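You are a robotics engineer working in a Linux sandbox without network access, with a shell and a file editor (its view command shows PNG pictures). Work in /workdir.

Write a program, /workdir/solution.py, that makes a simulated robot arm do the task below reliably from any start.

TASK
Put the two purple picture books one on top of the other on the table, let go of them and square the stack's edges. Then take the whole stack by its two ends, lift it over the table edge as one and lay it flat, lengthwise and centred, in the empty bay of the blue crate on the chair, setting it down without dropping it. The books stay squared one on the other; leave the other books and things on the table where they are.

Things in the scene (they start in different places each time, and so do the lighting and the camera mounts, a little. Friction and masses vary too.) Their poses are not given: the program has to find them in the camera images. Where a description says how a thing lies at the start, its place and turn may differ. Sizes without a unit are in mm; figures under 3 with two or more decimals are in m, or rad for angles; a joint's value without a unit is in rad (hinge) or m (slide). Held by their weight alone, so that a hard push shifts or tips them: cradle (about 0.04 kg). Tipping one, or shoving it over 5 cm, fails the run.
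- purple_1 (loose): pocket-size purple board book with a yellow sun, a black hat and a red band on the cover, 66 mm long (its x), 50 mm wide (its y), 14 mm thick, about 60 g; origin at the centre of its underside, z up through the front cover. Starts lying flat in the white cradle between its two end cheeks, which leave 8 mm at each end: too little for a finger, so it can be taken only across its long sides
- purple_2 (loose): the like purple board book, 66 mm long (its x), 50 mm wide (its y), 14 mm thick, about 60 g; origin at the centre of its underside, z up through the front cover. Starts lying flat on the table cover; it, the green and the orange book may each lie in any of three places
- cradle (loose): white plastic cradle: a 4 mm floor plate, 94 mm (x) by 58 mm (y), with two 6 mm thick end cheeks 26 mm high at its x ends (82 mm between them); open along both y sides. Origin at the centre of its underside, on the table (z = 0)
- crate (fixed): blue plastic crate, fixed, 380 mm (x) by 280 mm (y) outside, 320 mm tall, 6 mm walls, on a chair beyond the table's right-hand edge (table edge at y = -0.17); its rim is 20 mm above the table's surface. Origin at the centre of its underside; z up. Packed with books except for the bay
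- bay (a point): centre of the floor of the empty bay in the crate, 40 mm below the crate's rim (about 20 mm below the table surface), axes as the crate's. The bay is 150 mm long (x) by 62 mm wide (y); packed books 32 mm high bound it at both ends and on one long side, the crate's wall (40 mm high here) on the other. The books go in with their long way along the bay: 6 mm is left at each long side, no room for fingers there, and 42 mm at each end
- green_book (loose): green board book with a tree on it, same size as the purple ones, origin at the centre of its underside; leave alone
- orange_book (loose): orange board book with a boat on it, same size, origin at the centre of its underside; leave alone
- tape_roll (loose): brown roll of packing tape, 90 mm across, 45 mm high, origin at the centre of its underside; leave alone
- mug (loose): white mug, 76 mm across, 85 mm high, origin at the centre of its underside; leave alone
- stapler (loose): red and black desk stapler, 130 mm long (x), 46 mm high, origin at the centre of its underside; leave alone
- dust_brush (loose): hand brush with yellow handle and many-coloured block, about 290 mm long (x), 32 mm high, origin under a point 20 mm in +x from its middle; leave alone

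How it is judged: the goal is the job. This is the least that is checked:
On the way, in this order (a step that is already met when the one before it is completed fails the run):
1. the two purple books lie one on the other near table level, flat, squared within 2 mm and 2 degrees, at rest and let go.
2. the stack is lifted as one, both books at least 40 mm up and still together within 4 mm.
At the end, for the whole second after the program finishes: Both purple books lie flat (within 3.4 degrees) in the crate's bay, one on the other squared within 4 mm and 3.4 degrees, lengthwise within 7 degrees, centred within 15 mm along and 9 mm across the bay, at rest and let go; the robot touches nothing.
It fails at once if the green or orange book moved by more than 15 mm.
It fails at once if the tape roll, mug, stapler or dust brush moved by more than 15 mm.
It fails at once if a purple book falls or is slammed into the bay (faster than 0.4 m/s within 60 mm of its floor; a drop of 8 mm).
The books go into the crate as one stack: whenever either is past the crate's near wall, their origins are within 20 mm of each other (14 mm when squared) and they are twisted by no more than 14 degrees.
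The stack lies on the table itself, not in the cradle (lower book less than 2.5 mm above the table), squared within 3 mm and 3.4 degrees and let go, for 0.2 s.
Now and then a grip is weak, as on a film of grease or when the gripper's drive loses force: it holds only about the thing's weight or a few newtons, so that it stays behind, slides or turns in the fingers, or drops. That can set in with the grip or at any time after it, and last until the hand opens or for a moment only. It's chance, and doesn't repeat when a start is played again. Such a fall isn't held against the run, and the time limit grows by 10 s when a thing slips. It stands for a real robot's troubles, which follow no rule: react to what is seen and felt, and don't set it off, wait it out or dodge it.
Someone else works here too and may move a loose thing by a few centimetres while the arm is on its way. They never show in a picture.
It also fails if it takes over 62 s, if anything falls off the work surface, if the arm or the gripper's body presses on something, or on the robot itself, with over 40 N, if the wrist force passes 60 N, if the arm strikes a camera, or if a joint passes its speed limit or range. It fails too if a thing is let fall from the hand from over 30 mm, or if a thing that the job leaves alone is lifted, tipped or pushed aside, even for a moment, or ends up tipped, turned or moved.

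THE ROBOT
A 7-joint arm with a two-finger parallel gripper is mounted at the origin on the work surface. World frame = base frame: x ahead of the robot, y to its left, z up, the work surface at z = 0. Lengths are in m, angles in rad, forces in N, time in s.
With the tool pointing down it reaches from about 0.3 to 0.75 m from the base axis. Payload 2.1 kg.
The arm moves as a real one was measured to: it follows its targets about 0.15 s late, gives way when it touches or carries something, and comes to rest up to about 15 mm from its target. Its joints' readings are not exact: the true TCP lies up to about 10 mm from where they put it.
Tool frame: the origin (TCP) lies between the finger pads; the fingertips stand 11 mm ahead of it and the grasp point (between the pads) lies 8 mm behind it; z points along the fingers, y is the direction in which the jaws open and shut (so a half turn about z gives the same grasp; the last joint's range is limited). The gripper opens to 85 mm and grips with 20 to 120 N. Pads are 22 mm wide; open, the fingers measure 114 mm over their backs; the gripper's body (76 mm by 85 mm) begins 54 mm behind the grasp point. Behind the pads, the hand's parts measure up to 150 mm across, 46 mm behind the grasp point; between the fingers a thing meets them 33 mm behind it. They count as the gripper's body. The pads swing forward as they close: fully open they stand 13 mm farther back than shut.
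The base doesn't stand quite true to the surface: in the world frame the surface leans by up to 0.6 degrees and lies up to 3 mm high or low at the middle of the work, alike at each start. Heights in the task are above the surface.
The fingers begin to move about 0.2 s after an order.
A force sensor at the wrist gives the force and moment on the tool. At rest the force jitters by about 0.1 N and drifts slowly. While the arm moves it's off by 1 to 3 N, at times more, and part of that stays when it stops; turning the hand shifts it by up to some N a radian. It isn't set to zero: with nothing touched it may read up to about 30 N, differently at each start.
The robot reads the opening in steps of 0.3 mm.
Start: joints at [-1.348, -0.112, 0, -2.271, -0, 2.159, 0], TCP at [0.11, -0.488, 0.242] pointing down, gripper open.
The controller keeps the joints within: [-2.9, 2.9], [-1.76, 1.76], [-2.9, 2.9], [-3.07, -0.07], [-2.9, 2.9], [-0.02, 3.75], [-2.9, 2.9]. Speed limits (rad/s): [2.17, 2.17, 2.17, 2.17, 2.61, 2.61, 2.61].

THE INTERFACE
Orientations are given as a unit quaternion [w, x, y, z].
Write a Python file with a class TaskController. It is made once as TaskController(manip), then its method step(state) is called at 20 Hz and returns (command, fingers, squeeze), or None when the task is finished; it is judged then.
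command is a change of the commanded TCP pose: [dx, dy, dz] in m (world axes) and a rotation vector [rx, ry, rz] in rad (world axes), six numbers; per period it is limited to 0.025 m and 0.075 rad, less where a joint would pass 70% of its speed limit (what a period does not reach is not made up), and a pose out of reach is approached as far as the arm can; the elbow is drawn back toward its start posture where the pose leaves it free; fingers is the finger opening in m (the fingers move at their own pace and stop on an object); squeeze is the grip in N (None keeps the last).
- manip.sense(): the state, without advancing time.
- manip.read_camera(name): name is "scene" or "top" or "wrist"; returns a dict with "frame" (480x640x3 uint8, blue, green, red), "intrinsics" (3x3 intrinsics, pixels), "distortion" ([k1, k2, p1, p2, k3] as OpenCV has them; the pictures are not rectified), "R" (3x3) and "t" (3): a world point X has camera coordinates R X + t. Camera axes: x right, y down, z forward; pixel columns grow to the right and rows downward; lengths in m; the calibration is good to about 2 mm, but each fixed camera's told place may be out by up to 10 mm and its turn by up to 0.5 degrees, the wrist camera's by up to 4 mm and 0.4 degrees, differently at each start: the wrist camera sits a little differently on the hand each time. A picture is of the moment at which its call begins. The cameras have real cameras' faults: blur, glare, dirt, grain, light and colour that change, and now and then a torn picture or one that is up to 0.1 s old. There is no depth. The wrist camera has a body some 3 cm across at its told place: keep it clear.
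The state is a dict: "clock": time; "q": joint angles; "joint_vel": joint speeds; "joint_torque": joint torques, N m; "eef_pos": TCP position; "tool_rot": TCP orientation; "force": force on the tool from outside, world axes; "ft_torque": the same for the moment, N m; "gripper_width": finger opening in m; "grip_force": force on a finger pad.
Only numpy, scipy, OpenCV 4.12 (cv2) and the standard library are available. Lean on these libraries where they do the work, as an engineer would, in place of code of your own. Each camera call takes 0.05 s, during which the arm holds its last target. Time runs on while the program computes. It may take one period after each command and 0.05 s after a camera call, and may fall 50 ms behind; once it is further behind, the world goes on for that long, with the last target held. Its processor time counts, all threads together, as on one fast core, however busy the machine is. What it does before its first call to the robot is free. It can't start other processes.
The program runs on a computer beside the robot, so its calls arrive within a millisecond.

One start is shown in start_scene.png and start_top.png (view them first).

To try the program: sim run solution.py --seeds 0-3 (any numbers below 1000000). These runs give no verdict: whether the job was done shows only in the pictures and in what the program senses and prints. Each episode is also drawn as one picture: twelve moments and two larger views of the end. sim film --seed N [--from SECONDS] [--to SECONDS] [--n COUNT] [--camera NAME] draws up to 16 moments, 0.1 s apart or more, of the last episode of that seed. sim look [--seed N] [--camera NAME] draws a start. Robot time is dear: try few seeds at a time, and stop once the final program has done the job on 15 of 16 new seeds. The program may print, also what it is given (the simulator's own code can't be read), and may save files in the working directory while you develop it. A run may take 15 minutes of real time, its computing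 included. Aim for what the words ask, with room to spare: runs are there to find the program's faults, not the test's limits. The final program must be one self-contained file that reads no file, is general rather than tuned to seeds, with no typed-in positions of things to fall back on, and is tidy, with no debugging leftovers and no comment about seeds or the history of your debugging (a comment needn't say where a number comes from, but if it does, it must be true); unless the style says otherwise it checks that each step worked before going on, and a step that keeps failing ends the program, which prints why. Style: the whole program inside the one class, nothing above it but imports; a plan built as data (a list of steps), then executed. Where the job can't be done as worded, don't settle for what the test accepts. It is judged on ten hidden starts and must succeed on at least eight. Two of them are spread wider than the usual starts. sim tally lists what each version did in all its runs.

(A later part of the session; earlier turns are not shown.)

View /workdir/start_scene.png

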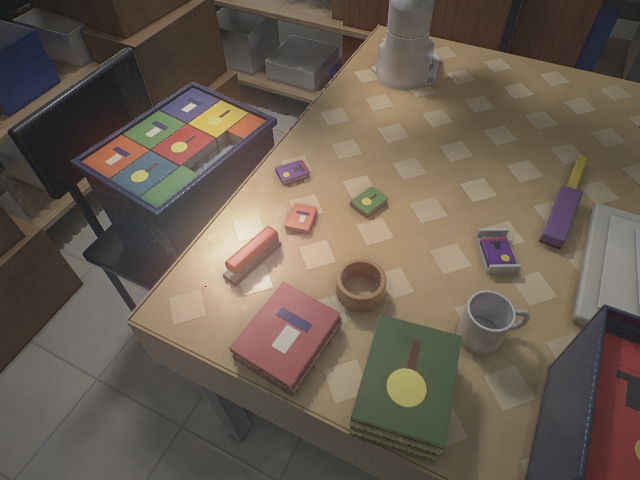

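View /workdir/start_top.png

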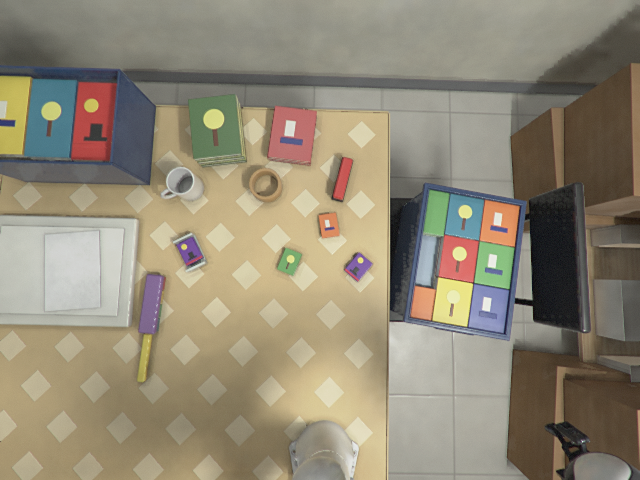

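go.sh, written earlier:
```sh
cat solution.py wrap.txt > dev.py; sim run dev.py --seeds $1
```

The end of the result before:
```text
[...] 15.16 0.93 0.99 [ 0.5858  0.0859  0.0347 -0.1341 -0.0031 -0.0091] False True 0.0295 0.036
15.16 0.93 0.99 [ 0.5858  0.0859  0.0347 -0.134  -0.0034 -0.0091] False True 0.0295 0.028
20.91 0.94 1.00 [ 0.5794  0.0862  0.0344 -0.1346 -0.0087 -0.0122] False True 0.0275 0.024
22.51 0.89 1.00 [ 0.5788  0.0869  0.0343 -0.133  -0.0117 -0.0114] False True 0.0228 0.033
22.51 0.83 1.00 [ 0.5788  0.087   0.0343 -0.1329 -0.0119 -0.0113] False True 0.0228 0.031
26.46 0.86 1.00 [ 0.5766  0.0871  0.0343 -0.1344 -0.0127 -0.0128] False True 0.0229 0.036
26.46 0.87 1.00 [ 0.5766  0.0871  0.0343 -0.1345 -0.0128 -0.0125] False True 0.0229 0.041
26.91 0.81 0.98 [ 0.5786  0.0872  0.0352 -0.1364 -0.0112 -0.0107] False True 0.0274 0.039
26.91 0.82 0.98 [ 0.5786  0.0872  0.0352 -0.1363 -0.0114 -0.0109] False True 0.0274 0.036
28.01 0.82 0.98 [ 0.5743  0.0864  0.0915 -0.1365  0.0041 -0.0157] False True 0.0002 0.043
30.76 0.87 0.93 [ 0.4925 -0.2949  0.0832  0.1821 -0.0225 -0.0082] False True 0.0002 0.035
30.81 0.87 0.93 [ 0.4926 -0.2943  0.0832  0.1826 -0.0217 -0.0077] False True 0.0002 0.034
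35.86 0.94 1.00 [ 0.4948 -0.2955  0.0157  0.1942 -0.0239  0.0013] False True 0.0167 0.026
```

```bash
cd /workdir; mkdir -p old; mv d/r*.pkl old/; cat > wrap.txt <<'E'


import pickle, os, time
np.set_printoptions(precision=1, suppress=True, linewidth=200)
Base = TaskController
class TaskController(Base):
    def __init__(s, m):
        s.L = []; s.P = []; s.ev = []; s.now = ''; s.minshare = 1
        class M:
            def sense(_): return m.sense()
            def read_camera(_, n):
                st = m.sense(); c = m.read_camera(n); s.P.append((n, st, c)); return c
        super().__init__(M())
        def w(n, a):
            def g():
                s.now = n; s.ev.append('%s@%.1f' % (n, s.state['clock']))
                return (yield from a())
            return g
        s.plan = [(n, w(n, a), f) for n, a, f in s.plan]
    def grip(s, b, g):
        yield from super().grip(b, g)
        s.ev.append('[w%.1f %s]' % (s.state['gripper_width'] * 1e3, s.held * 1e3))
    def set_down(s, t):
        yield from super().set_down(t)
        s.ev.append('[down %s %s]' % (s.touching, (s.placed(s.pose, s.held[:3]) - t[:3]) * 1e3))
    def fit_edges(s, *a):
        p, q = super().fit_edges(*a); s.minshare = min(s.minshare, q); return p, q
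    def well_laid(s, b):
        e = b - s.laid(); e[:2] = e[:2] @ s.turn(s.bay[3]); e[3] = np.arctan(np.tan(e[3])); s.ev.append('[FINAL %s]' % (e * 1e3))
        return super().well_laid(b)
    def step(s, st):
        try:
            r = super().step(st)
        except Exception:
            import traceback; print(traceback.format_exc()); r = None
        s.L.append((st, s.pose.copy(), s.goal.copy(), s.sag.copy(), s.opening, s.sent.copy(), s.now))
        if r is None or 61.0 < st['clock'] and not hasattr(s, 'fn'):
            s.fn = getattr(s, 'fn', f'd/r{time.time_ns()}.pkl'); pickle.dump((s.L, s.P), open(s.fn, 'wb'))
            print(' '.join(s.ev)); print('bias', s.side_bias, s.height_bias, 'minshare %.2f' % s.minshare, s.fn)
        return r
E
sh go.sh 0-3
```

```text
seed 0: ran (34.23 s, 0.07 s of it while the program computed)
  peaks (forces smoothed over 0.04 s; joint_speed as a share of its limit): {'wrist_N': 10.39, 'joint_speed': 0.51}
  printed:
    32.9 s: the stack lies in the bay.
    find@0.0 measure bay@0.1 pick@2.7 [w48.4 [ 0.4  1.4  1.2  6.1 -0.  -0. ]] stack@11.1 [down True [ 0.9  0.9 -1. ]] square sides@14.9 [w49.2 [-0.8  1.4 19.   3.1 -0.  -0. ]] square ends@17.5 [w65.1 [  -0.5    1.2   22.7 1573.3   -0.    -0. ]] lift@23.8 [w65.1 [  -1.1    1.2   20.3 1570.7   -0.    -0. ]] carry@25.9 lay@28.0 [down True [ 0.2 -0.1  1.6]] check@31.9 [FINAL [  0.7  -1.7   1.4  -0.3  22.8 -36.5]]
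    bias 0.0013696712341874594 -0.001670685062558657 minshare 0.86 d/r1799215623113902779.pkl
seed 1: ran (34.66 s, 0.06 s of it while the program computed)
  peaks (forces smoothed over 0.04 s; joint_speed as a share of its limit): {'wrist_N': 8.81, 'joint_speed': 0.48}
  printed:
    33.3 s: the stack lies in the bay.
    find@0.0 measure bay@0.1 pick@2.7 [w48.4 [ 0.9 -2.8  0.6  2.2 -0.   0. ]] stack@11.3 [down True [ 2.   0.5 -1.2]] square sides@15.6 [w49.0 [ 1.1 -2.7 15.6  2.9 -0.  -0. ]] square ends@18.5 [w65.1 [   0.5   -3.    21.  1570.4   -0.     0. ]] lift@24.5 [w65.1 [   0.3   -3.    20.2 1570.8   -0.     0. ]] carry@26.6 lay@28.7 [down True [-0.1  0.   0.4]] check@32.3 [FINAL [ -0.   -2.    0.8   1.   12.2 -47.2]]
    bias -0.0028087517155339116 -0.0014321546969406004 minshare 0.83 d/r1799215623212490759.pkl
seed 2: ran (34.66 s, 0.11 s of it while the program computed)
  peaks (forces smoothed over 0.04 s; joint_speed as a share of its limit): {'wrist_N': 9.46, 'joint_speed': 0.5}; upsets: ['purple_2 was moved 19 mm at 4.2 s']
  printed:
    33.3 s: the stack lies in the bay.
    find@0.0 measure bay@0.1 pick@2.7 [w48.4 [ 0.9  0.5 -0.4 -0.5 -0.   0. ]] stack@11.3 [down True [-4.3  0.1 -1.4]] square sides@16.2 [w49.0 [-0.1  0.3 13.3  1.9 -0.   0. ]] square ends@18.5 [w65.1 [   -3.2     0.5    19.2 -1565.1    -0.     -0. ]] lift@24.3 [w65.1 [   -0.      0.6    17.5 -1570.4    -0.     -0. ]] carry@26.5 lay@28.4 [down True [ 1.3 -0.7  2.1]] check@32.3 [FINAL [  2.4  -1.6   1.6  -9.9 -17.8 -13.6]]
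    bias 0.0005314201050734111 0.00024469047474906004 minshare 0.73 d/r1799215623084112442.pkl
seed 3: ran (34.33 s, 0.08 s of it while the program computed)
  peaks (forces smoothed over 0.04 s; joint_speed as a share of its limit): {'wrist_N': 10.58, 'joint_speed': 0.51}; upsets: ['purple_2 was moved 25 mm at 3.0 s']
  printed:
    33.0 s: the stack lies in the bay.
    find@0.0 measure bay@0.1 pick@2.5 [w48.4 [ 0.9  0.2  0.8  4.1 -0.   0. ]] stack@11.3 [down True [-0.7 -0.3 -0.8]] square sides@15.6 [w49.0 [ 0.9  0.3 16.  -0.4 -0.  -0. ]] square ends@18.5 [w65.1 [   0.1    0.    20.5 1572.6   -0.    -0. ]] lift@25.2 [w65.1 [   0.4    0.    19.6 1573.6   -0.    -0. ]] carry@26.7 lay@28.2 [down True [0.1 0.  1.8]] check@31.9 [FINAL [  0.3  -2.2   1.4   3.2   2.6 -23.3]]
    bias 0.00022983506833832012 -0.0022160550379511203 minshare 0.85 d/r1799215625674402609.pkl
seed 0 drawn, picture: /workdir/pics/film_7_0.png
seed 1 drawn, picture: /workdir/pics/film_7_1.png
seed 2 drawn, picture: /workdir/pics/film_7_2.png
seed 3 drawn, picture: /workdir/pics/film_7_3.png
4 run
```

```bash
cd /workdir; cat > pl.py <<'E'
import pickle,sys,numpy as np,cv2
ims=[]
for f in sys.argv[1:]:
    L,P=pickle.load(open(f,'rb')); t=np.array([l[0]['clock'] for l in L]);p=np.array([l[1] for l in L]);g=np.array([l[2] for l in L])
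    gd=np.array([np.interp(t-.125,t,g[:,k]) for k in range(6)]).T; e=(p-gd)*1000; F=np.array([l[0]['force'] for l in L]);F-=F[0]
    im=np.full((640,1950,3),255,np.uint8); sx=1940/t[-1]
    def line(y,c): cv2.polylines(im,[np.c_[t*sx,y].astype(np.int32)],False,c,1,cv2.LINE_AA)
    for y in (60,110,160,300,420,620): cv2.line(im,(0,y),(1950,y),(190,190,190))
    for k,c in enumerate([(0,0,255),(0,160,0),(255,0,0)]):
        line(110-np.clip(e[:,k],-11,11)*10,c); line(300-np.clip(e[:,3+k],-40,40)*2,c); line(420-F[:,k]*6,c)
    line(620-p[:,2]*1000,(0,0,0)); line(620-np.array([l[0]['gripper_width'] for l in L])*1000,(200,0,200))
    for s in range(0,int(t[-1]),2): cv2.putText(im,str(s),(int(s*sx),636),0,.45,(0,0,0))
    ims.append(im)
cv2.imwrite('m.png',np.vstack(ims))
E
python3 pl.py d/r1799215623084112442.pkl d/r1799215623113902779.pkl
```

View /workdir/m.png

View /workdir/pics/film_7_2.png

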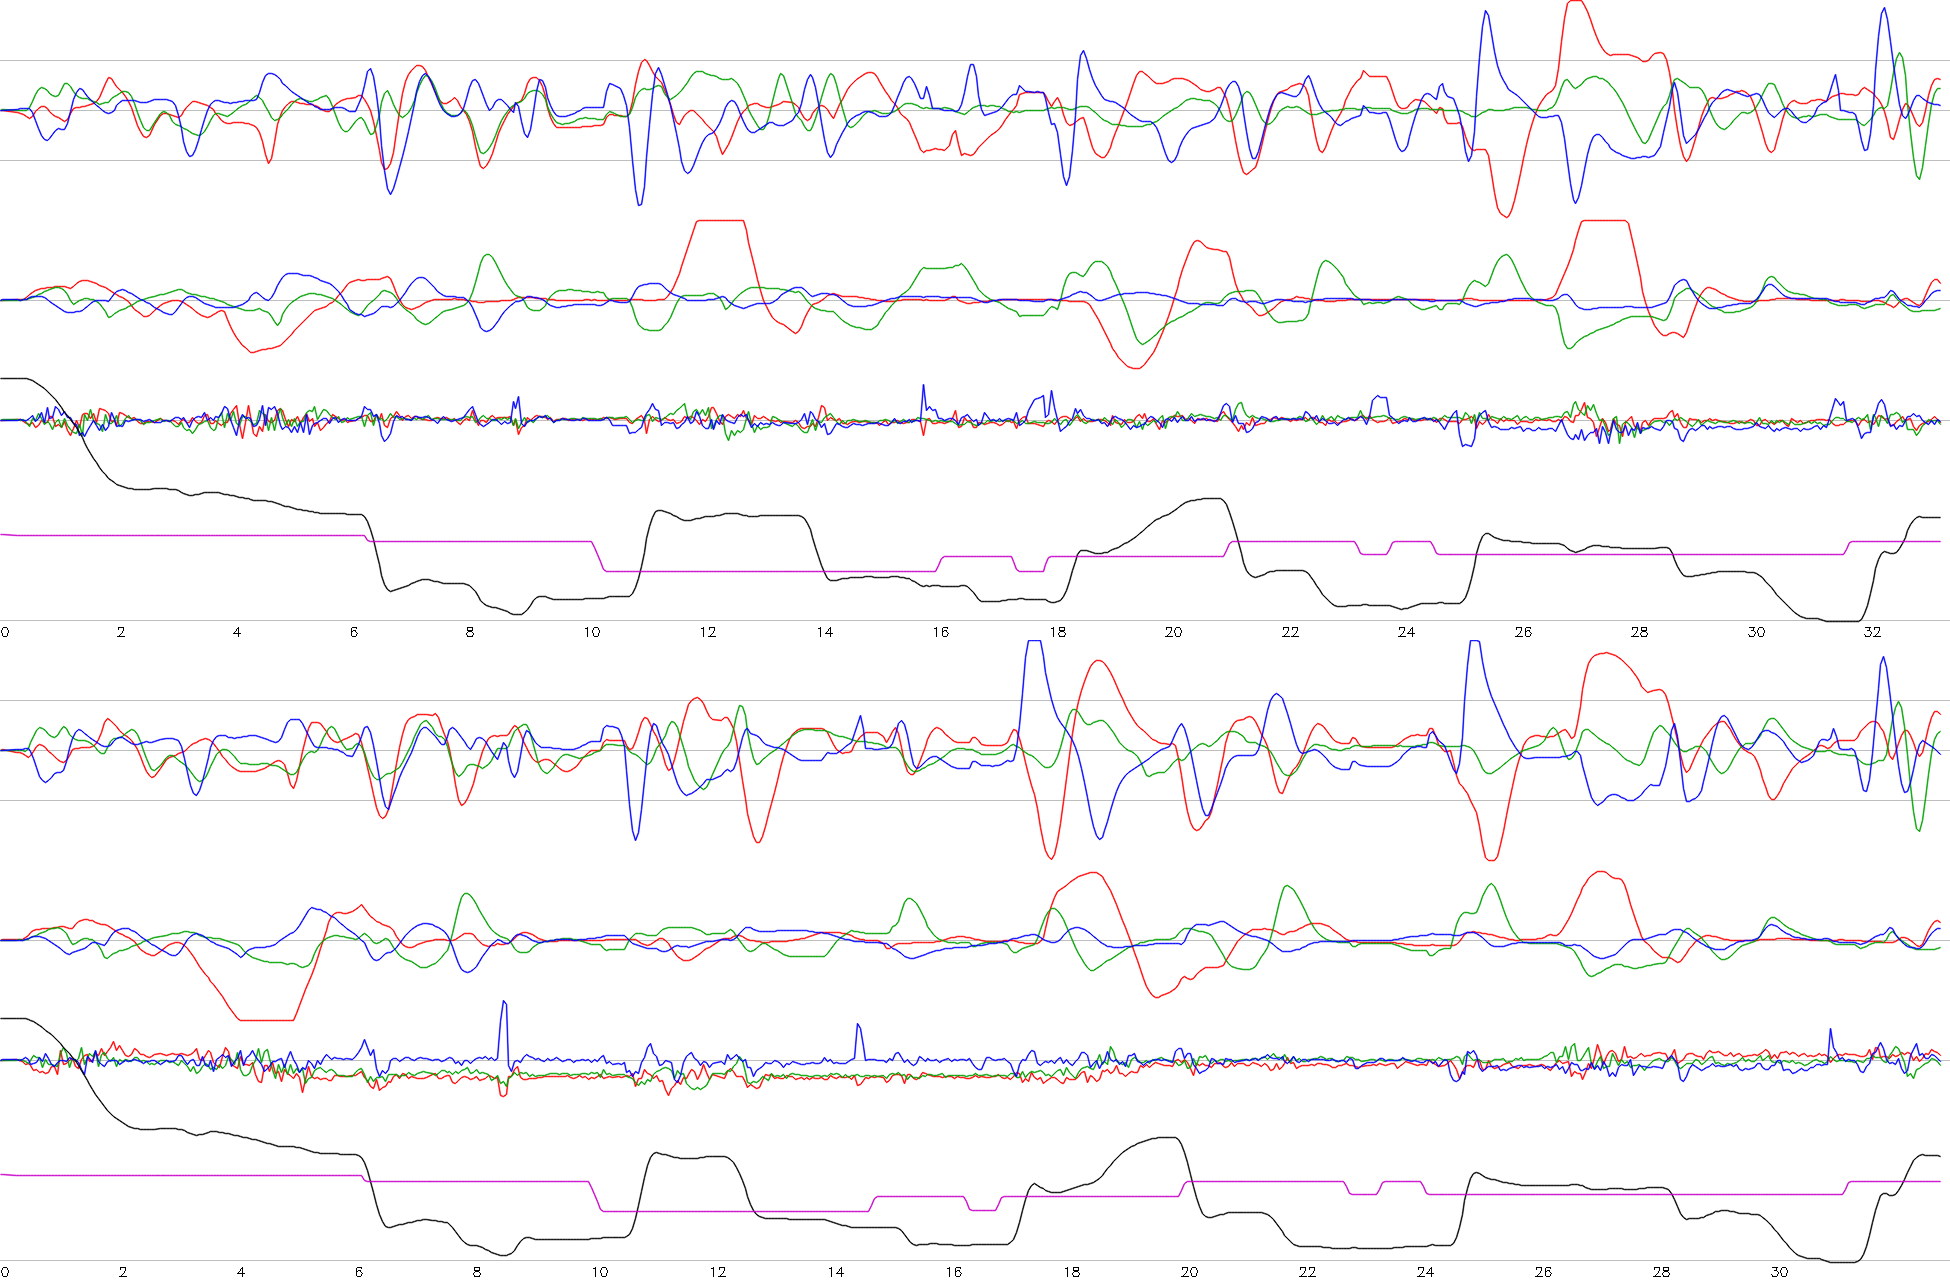

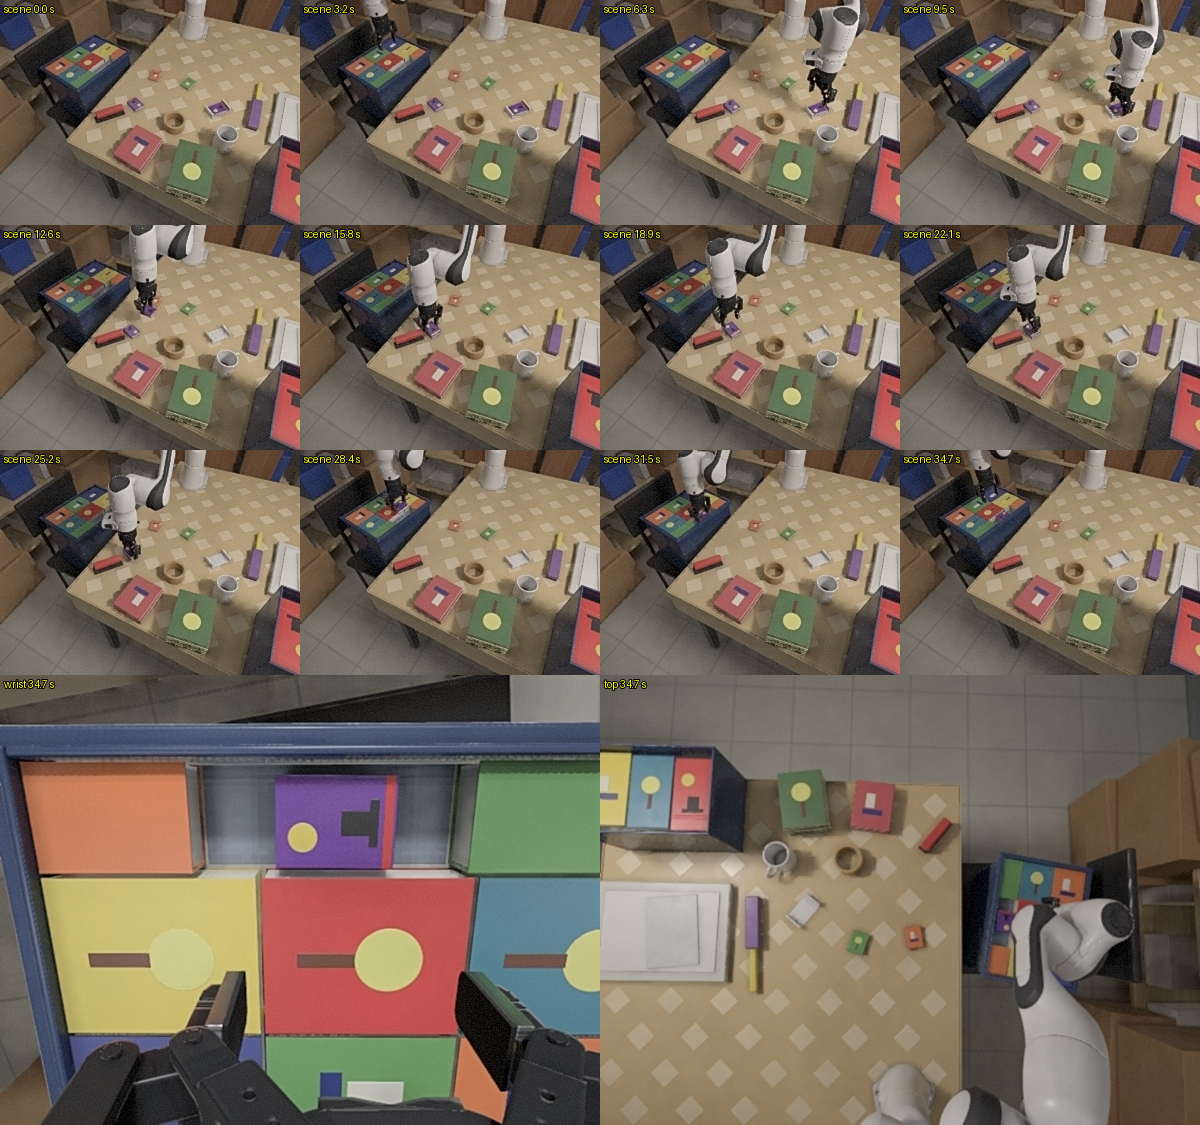

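```bash
cd /workdir; which gcc cc; cat > arm.py <<'E'
import pickle,numpy as np,glob
from scipy.spatial.transform import Rotation as Ro
np.set_printoptions(precision=3,suppress=True,linewidth=200)
DH=[(0,.333,0),(0,0,-1),(0,.316,1),(.0825,0,1),(-.0825,.384,-1),(0,0,1),(.088,0,1)]
MS=[4.97,.647,3.229,3.588,1.226,1.667,1.9];CM=np.array([(.004,.002,-.048),(-.003,-.029,.0035),(.0275,.039,-.0665),(-.053,.104,.0275),(-.012,.041,-.038),(.06,-.014,-.01),(0,0,.13)]);IN=[.01,.02,.03,.025,.025,.004,.006]
DOWN=Ro.from_euler('x',np.pi)
def kin(q,mass=False):
    R=np.eye(3);o=np.zeros(3);O=[];Z=[];C=[]
    for i,((a,d,al),t) in enumerate(zip(DH,q)):
        c,s=np.cos(t),np.sin(t);ca,sa=(1,0) if al==0 else (0,al)
        o=o+R[:,0]*a;R=R@np.array([[c,-s,0],[ca*s,ca*c,-sa],[sa*s,sa*c,ca]]);o=o+R[:,2]*d;O.append(o);Z.append(R[:,2]);C.append(o+R@CM[i])
    O=np.array(O);Z=np.array(Z);p=o+R[:,2]*.269;J=np.r_[np.cross(Z,p-O).T,Z.T]
    if not mass: return p,R,J
    M=np.zeros((7,7))
    for i in range(7):
        v=np.cross(Z[:i+1],C[i]-O[:i+1]);M[:i+1,:i+1]+=MS[i]*v@v.T+IN[i]*Z[:i+1]@Z[:i+1].T
    return p,R,J,M
def ik(qc,s,off,k):
    Rg=(Ro.from_euler('zyx',s[3:])*DOWN).as_matrix()
    for it in range(3):
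        p,R,j=kin(qc);pi=np.linalg.pinv(j)
        qc=qc+pi@np.r_[s[:3]-p,Ro.from_matrix(Rg@(R@off).T).as_rotvec()]-(it==0)*k*(np.eye(7)-pi@j)[2]*qc[2]
    return qc
def prep(f,k=.045):
    L,P=pickle.load(open(f,'rb'));t=np.array([l[0]['clock'] for l in L]);q=np.array([l[0]['q'] for l in L])
    off=kin(q[0])[1].T@Ro.from_quat(L[0][0]['tool_rot'],scalar_first=True).as_matrix();qc=q[0];Q=[]
    for l in L: qc=ik(qc,l[5],off,k);Q.append(qc)
    K=[kin(x,True) for x in q]
    return t,q,np.array(Q),np.array([k[2] for k in K]),np.array([k[3] for k in K]),L,off
def unpack(X):
    E=np.exp(X);return dict(kq=E[:,:7],kd=E[:,7:14],f=E[:,14:21],kx=np.repeat(E[:,21:23],3,1),dx=np.repeat(E[:,23:25],3,1),arm=np.repeat(E[:,25:27],[4,3],1),delay=E[:,27],c=X[:,28:35])
def mats(P,J,M,h):
    I=np.eye(7);Kp=np.einsum('ki,bk,kj->bij',J,P['kx'],J)+P['kq'][:,None]*I;Kd=np.einsum('ki,bk,kj->bij',J,P['dx'],J)+P['kd'][:,None]*I
    Mm=M+P['arm'][:,None]*I;A=Mm+h*Kd;return Kp,Mm,A,np.einsum('bii->bi',A)
def adv(P,m,q,v,qc,h):
    Kp,Mm,A,D=m;b=(Mm@v[...,None])[...,0]+h*((Kp@(qc-q)[...,None])[...,0]+P['c']);v=v.copy();F=h*P['f']
    for it in range(3):
        for i in range(7):
            r=b[:,i]-(A[:,i]*v).sum(1)+D[:,i]*v[:,i];v[:,i]=(r-np.clip(r,-F[:,i],F[:,i]))/D[:,i]
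    return q+h*v,v
def roll(X,d):
    t,qm,Q,J,M=d[:5];P=unpack(X);B=len(X);q=np.tile(qm[0],(B,1));v=q*0;out=[q]
    for n in range(len(t)-1):
        ns=max(1,round((t[n+1]-t[n])/.0125));h=(t[n+1]-t[n])/ns;m=mats(P,J[n],M[n],h)
        for s in range(ns):
            tt=t[n]+(s+1)*h-P['delay'];i=np.clip(np.searchsorted(t,tt)-1,0,None);u=np.clip((tt-t[i])/.05,0,1)[:,None]
            q,v=adv(P,m,q,v,Q[np.maximum(i-1,0)]*(1-u)+Q[i]*u,h)
        out.append(q)
    e=np.einsum('nkj,nbj->bnk',J,np.array(out)-qm[:,None])*np.r_[1,1,1,.2,.2,.2]*1000
    return e
X0=np.r_[np.log([120,90,150,75,100,75,30, 18,13,18,15,9,6,3, 1.3,1.8,1.3,1.4,1.6,2.4,.6, 500,15,5,.2,.3,.12,.06]),np.zeros(7)]
def fit(f):
    d=prep(f);x=X0.copy();ok=np.array([not(.5<l[0]['grip_force']<20) for l in d[5]]);lam=1
    for it in range(12):
        e=roll(np.vstack([x,x+np.eye(35)*.02]),d)[:,ok].reshape(36,-1);w=1/np.sqrt(1+(e[0]/1.)**2);A=((e[1:]-e[0])/.02).T
        H=A.T@(A*w[:,None])+np.eye(35)*20;g=A.T@(w*e[0])+20*(x-X0)
        C=np.array([x-np.linalg.solve(H+l*np.diag(np.diag(H)),g)*a for l in(0,.003,.03,.3) for a in(.5,1,1.7)]+[x]);ec=roll(C,d)[:,ok];x=C[np.argmin(np.sqrt(1+ec**2).sum((1,2)))]
    e=roll(x[None],d)[0];return x,e.std(0)
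if __name__=='__main__':
    from multiprocessing import Pool
    R=Pool(4).map(fit,sorted(glob.glob('d/r*'))[:4])
    for x,s in R: print({k:v[0] for k,v in unpack(x[None]).items()},'\n res',s)
    np.save('armfit.npy',np.array([x for x,s in R]))
E
time OMP_NUM_THREADS=1 python3 arm.py
```

```text
{'kq': array([ 93.679,  80.723, 125.998,  31.706, 124.722,  70.584,  27.578]), 'kd': array([18.071, 10.936, 19.501,  7.759, 12.318,  6.536,  3.374]), 'f': array([1.462, 2.509, 0.976, 1.261, 2.272, 2.436, 0.617]), 'kx': array([607.077, 607.077, 607.077,  10.84 ,  10.84 ,  10.84 ]), 'dx': array([19.333, 19.333, 19.333,  2.118,  2.118,  2.118]), 'arm': array([0.522, 0.522, 0.522, 0.522, 0.187, 0.187, 0.187]), 'delay': np.float64(0.05889785663790406), 'c': array([-0.612,  0.131, -0.561, -1.313, -0.535, -0.45 ,  0.088])} 
 res [1.737 0.825 1.418 0.412 0.754 0.409]
{'kq': array([ 81.977,  92.983, 125.725,  57.272, 110.854,  70.819,  17.898]), 'kd': array([13.301, 13.047, 16.347, 12.178, 12.054,  6.232,  2.034]), 'f': array([1.321, 2.104, 1.465, 1.133, 2.25 , 2.503, 0.48 ]), 'kx': array([626.998, 626.998, 626.998,  11.144,  11.144,  11.144]), 'dx': array([15.437, 15.437, 15.437,  1.663,  1.663,  1.663]), 'arm': array([0.458, 0.458, 0.458, 0.458, 0.098, 0.098, 0.098]), 'delay': np.float64(0.07501114759052821), 'c': array([-0.483,  0.581, -0.518, -0.971, -0.462, -0.113,  0.051])} 
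 res [1.687 1.318 1.215 0.521 0.759 0.513]
{'kq': array([126.914, 100.888, 144.286,  64.455, 115.052,  71.891,  16.261]), 'kd': array([17.978, 14.866, 19.06 , 13.52 , 14.102,  6.284,  1.853]), 'f': array([1.847, 2.23 , 1.243, 1.437, 2.21 , 2.441, 0.415]), 'kx': array([642.16 , 642.16 , 642.16 ,  11.063,  11.063,  11.063]), 'dx': array([11.468, 11.468, 11.468,  1.583,  1.583,  1.583]), 'arm': array([0.438, 0.438, 0.438, 0.438, 0.095, 0.095, 0.095]), 'delay': np.float64(0.0777965196557388), 'c': array([-0.761,  0.643, -0.474, -1.046, -0.576, -0.255,  0.067])} 
 res [1.423 1.103 1.175 0.471 0.778 0.407]
{'kq': array([131.443,  97.367, 121.17 ,  60.353, 119.146,  76.73 ,  20.545]), 'kd': array([18.974, 13.717, 16.438, 13.222, 12.152,  7.782,  2.144]), 'f': array([1.768, 2.167, 0.769, 1.169, 2.564, 2.526, 0.55 ]), 'kx': array([628.488, 628.488, 628.488,   9.955,   9.955,   9.955]), 'dx': array([13.994, 13.994, 13.994,  1.667,  1.667,  1.667]), 'arm': array([0.448, 0.448, 0.448, 0.448, 0.101, 0.101, 0.101]), 'delay': np.float64(0.07611851289799851), 'c': array([-0.072,  0.648, -0.621, -0.861, -0.406, -0.263,  0.059])} 
 res [1.401 1.231 1.176 0.501 0.82  0.443]
which: no gcc in (/usr/local/sbin:/usr/local/bin:/usr/sbin:/usr/bin:/sbin:/bin)
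which: no cc in (/usr/local/sbin:/usr/local/bin:/usr/sbin:/usr/bin:/sbin:/bin)

real	0m23.934s
user	1m24.157s
sys	0m0.192s
```

```bash
cd /workdir; cat > tune.py <<'E'
from arm import *
import sys
XF=np.load('armfit.npy');files=sorted(glob.glob('d/r*'))[:4];ORD=[0,1,2,5,4,3]
def get(i):
    d=prep(files[i]);L=d[5];JW=np.array([j[:3]+np.cross(j[3:].T,[0,0,.25]).T for j in d[3]])
    return d,np.array([l[1] for l in L]),np.array([l[2] for l in L]),np.array([l[5] for l in L]),JW
KQ=np.diag([110,95,130,58,115,72,20.]);KX=np.diag([630]*3+[10.]*3)
# fric7 damp7 mass arm4 arm3 gain pace flip aimshare dampx lag
U0=np.log([1.4,1.9,1.0,1.05,1.9,2.1,.42, 17,13,17,12.5,12,6.5,2, 4.5,.6,.1, .2,.08,.002,1,12,.5])
def run(U,i,fs,old=False):
    d,pl,G,S,JW=D[i];t,qm,Q,J,M=d[:5];B=len(U);E=np.exp(U);X=np.tile(XF[i],(B,1));X[:,14:21]+=fs;P=unpack(X)
    q=np.tile(qm[0],(B,1));v=q*0;sag=np.zeros((B,6));sl=q*0;aims=[np.tile(G[0],(B,1))]*5;sent=aims[0].copy();QC=np.zeros((len(t),B,7));err=[]
    for n in range(len(t)-1):
        j=J[n][ORD];inv=np.linalg.pinv(j);pose=pl[n]+(q-qm[n])@j.T;g0,g1,g2=G[max(n-2,0)],G[max(n-1,0)],G[n]
        err.append(pose-(G[max(n-2,0)]+G[max(n-3,0)])/2)
        lag=np.clip(E[:,22:23],0,2);due=aims[-2]*(1-lag)+aims[-3]*lag;dd=aims[-1]-aims[0];pace=np.hypot(np.linalg.norm(dd[:,:3],axis=1),.08*np.linalg.norm(dd[:,3:],axis=1))/.2
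        ds=(E[:,17]/(1+(pace/E[:,18])**2))[:,None]*(due-pose-sag);sag=sag+ds;aims=aims[1:]+[g2+sag]
        rate=inv@(g2-g1)/.05;push=inv@(g2-2*g1+g0)/.0025;dr=-qm[n][2]*(np.eye(7)-inv@j)[2]
        sl=np.clip(sl+((rate+dr)*.05+E[:,20:21]*ds@inv.T)/E[:,19:20],-1,1)
        tq=E[:,:7]*sl+E[:,7:14]*rate+E[:,14:15]*(JW[n].T@JW[n]@push)+np.repeat(E[:,15:17],[4,3],1)*push+E[:,21:22]*(j[:3].T@j[:3]@rate)
        ch=aims[-1]+tq@np.linalg.solve(KQ+j.T@KX@j,j.T)-sent
        ch/=np.maximum(1,np.maximum(np.linalg.norm(ch[:,:3],axis=1)/.0245,np.linalg.norm(ch[:,3:],axis=1)/.073))[:,None];sent=sent+ch
        QC[n]=Q[n]+(sent-S[n])@inv.T if not old else Q[n]
        ns=max(1,round((t[n+1]-t[n])/.0125));h=(t[n+1]-t[n])/ns;m=mats(P,J[n],M[n],h);dl=P['delay'][0]
        for s in range(ns):
            tt=t[n]+(s+1)*h-dl;k=max(np.searchsorted(t,tt)-1,0);u=np.clip((tt-t[k])/.05,0,1)
            q,v=adv(P,m,q,v,QC[max(k-1,0)]*(1-u)+QC[k]*u,h)
    e=np.array(err).transpose(1,0,2)*1000*np.r_[1,1,1,.06,.06,.06];w=np.where(G[:-1,2]<.055,1,.3)
    return e,w
D=[get(i) for i in range(4)]
rng=np.random.default_rng(0);CASES=[(i,rng.normal(0,.08,7)+s) for i,s in zip([0,1,2,3]*2,[0,.15,-.15,0,-.15,0,.15,.0])]
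def job(a): e,w=run(a[0],*CASES[a[1]]);return ((e*w[:,None])**2).mean(1).sum(1)
def show(U,old=False):
    for c in CASES:
        e,w=run(U[None],*c,old);x=e[0][w==1];print('  rms',x.std(0),'max',abs(x).max(0))
if __name__=='__main__':
    from multiprocessing import Pool
    print('old');show(U0,True);print('start');show(U0)
    mu=U0.copy();sg=np.r_[np.ones(14)*.12,.2,.3,.3,.3,.4,.5,.5,.4,.3]
    with Pool(4) as p:
        for it in range(14):
            U=mu+sg*rng.normal(size=(120,len(mu)));U[0]=mu;c=np.sum(p.map(job,[(U,k) for k in range(8)]),0)+.15*((U-U0)**2).sum(1);b=U[np.argsort(c)[:24]];mu=b.mean(0);sg=.6*sg+.4*b.std(0)*1.1;print(it,c[0]/8,end=' ')
    print(np.exp(mu).round(4).tolist());show(mu);np.save('mu.npy',mu)
E
time OMP_NUM_THREADS=1 python3 tune.py
```

```text
old
  rms [2.891 1.085 2.488 0.21  0.451 0.196] max [7.46  4.26  8.829 0.893 1.456 0.893]
  rms [2.73  1.728 2.13  0.226 0.453 0.301] max [9.028 7.659 6.716 0.898 1.426 1.061]
  rms [2.796 1.529 2.647 0.156 0.468 0.219] max [9.446 3.945 9.065 0.872 1.432 0.974]
  rms [2.639 1.626 2.397 0.253 0.485 0.286] max [8.631 7.197 8.046 1.245 1.73  1.092]
  rms [3.242 1.216 2.611 0.199 0.491 0.199] max [7.137 3.98  9.521 1.079 1.338 0.801]
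  rms [2.852 1.7   2.241 0.234 0.468 0.306] max [9.066 7.265 7.307 0.909 1.413 1.025]
  rms [2.382 1.232 2.498 0.35  0.467 0.325] max [9.185 4.257 6.802 1.156 1.609 1.383]
  rms [2.653 1.624 2.358 0.229 0.481 0.282] max [8.6   7.286 7.839 1.153 1.765 1.092]
start
  rms [1.237 0.51  2.087 0.208 0.157 0.087] max [4.496 2.022 7.389 0.963 0.463 0.322]
  rms [1.066 0.725 1.785 0.221 0.15  0.123] max [5.49  2.991 5.552 0.934 0.645 0.388]
  rms [1.326 0.54  2.221 0.118 0.171 0.086] max [4.717 2.138 8.789 0.514 0.65  0.262]
  rms [1.163 0.643 2.079 0.089 0.156 0.12 ] max [4.847 2.362 8.063 0.418 0.613 0.491]
  rms [1.109 0.472 2.163 0.137 0.121 0.06 ] max [4.487 2.662 7.693 0.938 0.485 0.29 ]
  rms [1.16  0.657 1.944 0.211 0.154 0.134] max [5.686 3.21  6.615 0.912 0.717 0.382]
  rms [1.57  0.705 1.789 0.31  0.288 0.194] max [6.435 2.775 5.565 1.363 1.121 0.771]
  rms [1.128 0.622 1.981 0.093 0.134 0.107] max [4.665 2.396 7.648 0.389 0.483 0.424]
0 3.726492411055704 1 2.543563059011626 2 1.8967034638243456 3 1.745981906679352 4 1.6330345653587122 5 1.57180893494249 6 1.528571409811219 7 1.4518528819955296 8 1.413752292506845 9 1.372957276376759 10 1.3656341490829484 11 1.3552278804314408 12 1.331533384378262 13 1.3237867274624553 [1.4367, 2.1732, 1.0888, 1.3152, 1.5757, 2.2703, 0.4388, 18.5052, 9.6555, 17.3078, 11.3186, 11.5028, 7.0527, 2.4798, 6.0171, 0.9268, 0.0858, 0.1097, 0.1029, 0.0003, 2.2043, 3.2849, 0.4154]
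  rms [0.703 0.378 1.087 0.294 0.081 0.075] max [2.652 1.542 3.757 1.315 0.374 0.252]
  rms [0.455 0.415 0.971 0.258 0.135 0.139] max [2.207 1.458 3.725 1.016 0.536 0.395]
  rms [0.601 0.394 1.111 0.21  0.127 0.094] max [2.27  2.005 3.337 1.006 0.576 0.362]
  rms [0.519 0.474 0.837 0.224 0.109 0.121] max [2.448 2.117 3.275 0.818 0.456 0.375]
  rms [0.437 0.311 0.89  0.249 0.111 0.075] max [1.579 1.849 4.005 0.956 0.611 0.282]
  rms [0.477 0.483 0.906 0.255 0.149 0.143] max [2.038 1.628 3.737 1.017 0.637 0.408]
  rms [0.982 0.552 1.18  0.347 0.207 0.173] max [3.706 1.927 4.61  1.381 0.691 0.628]
  rms [0.539 0.492 0.849 0.209 0.122 0.132] max [2.413 2.152 3.659 0.83  0.48  0.441]

real	1m2.713s
user	2m52.570s
sys	0m0.252s
```

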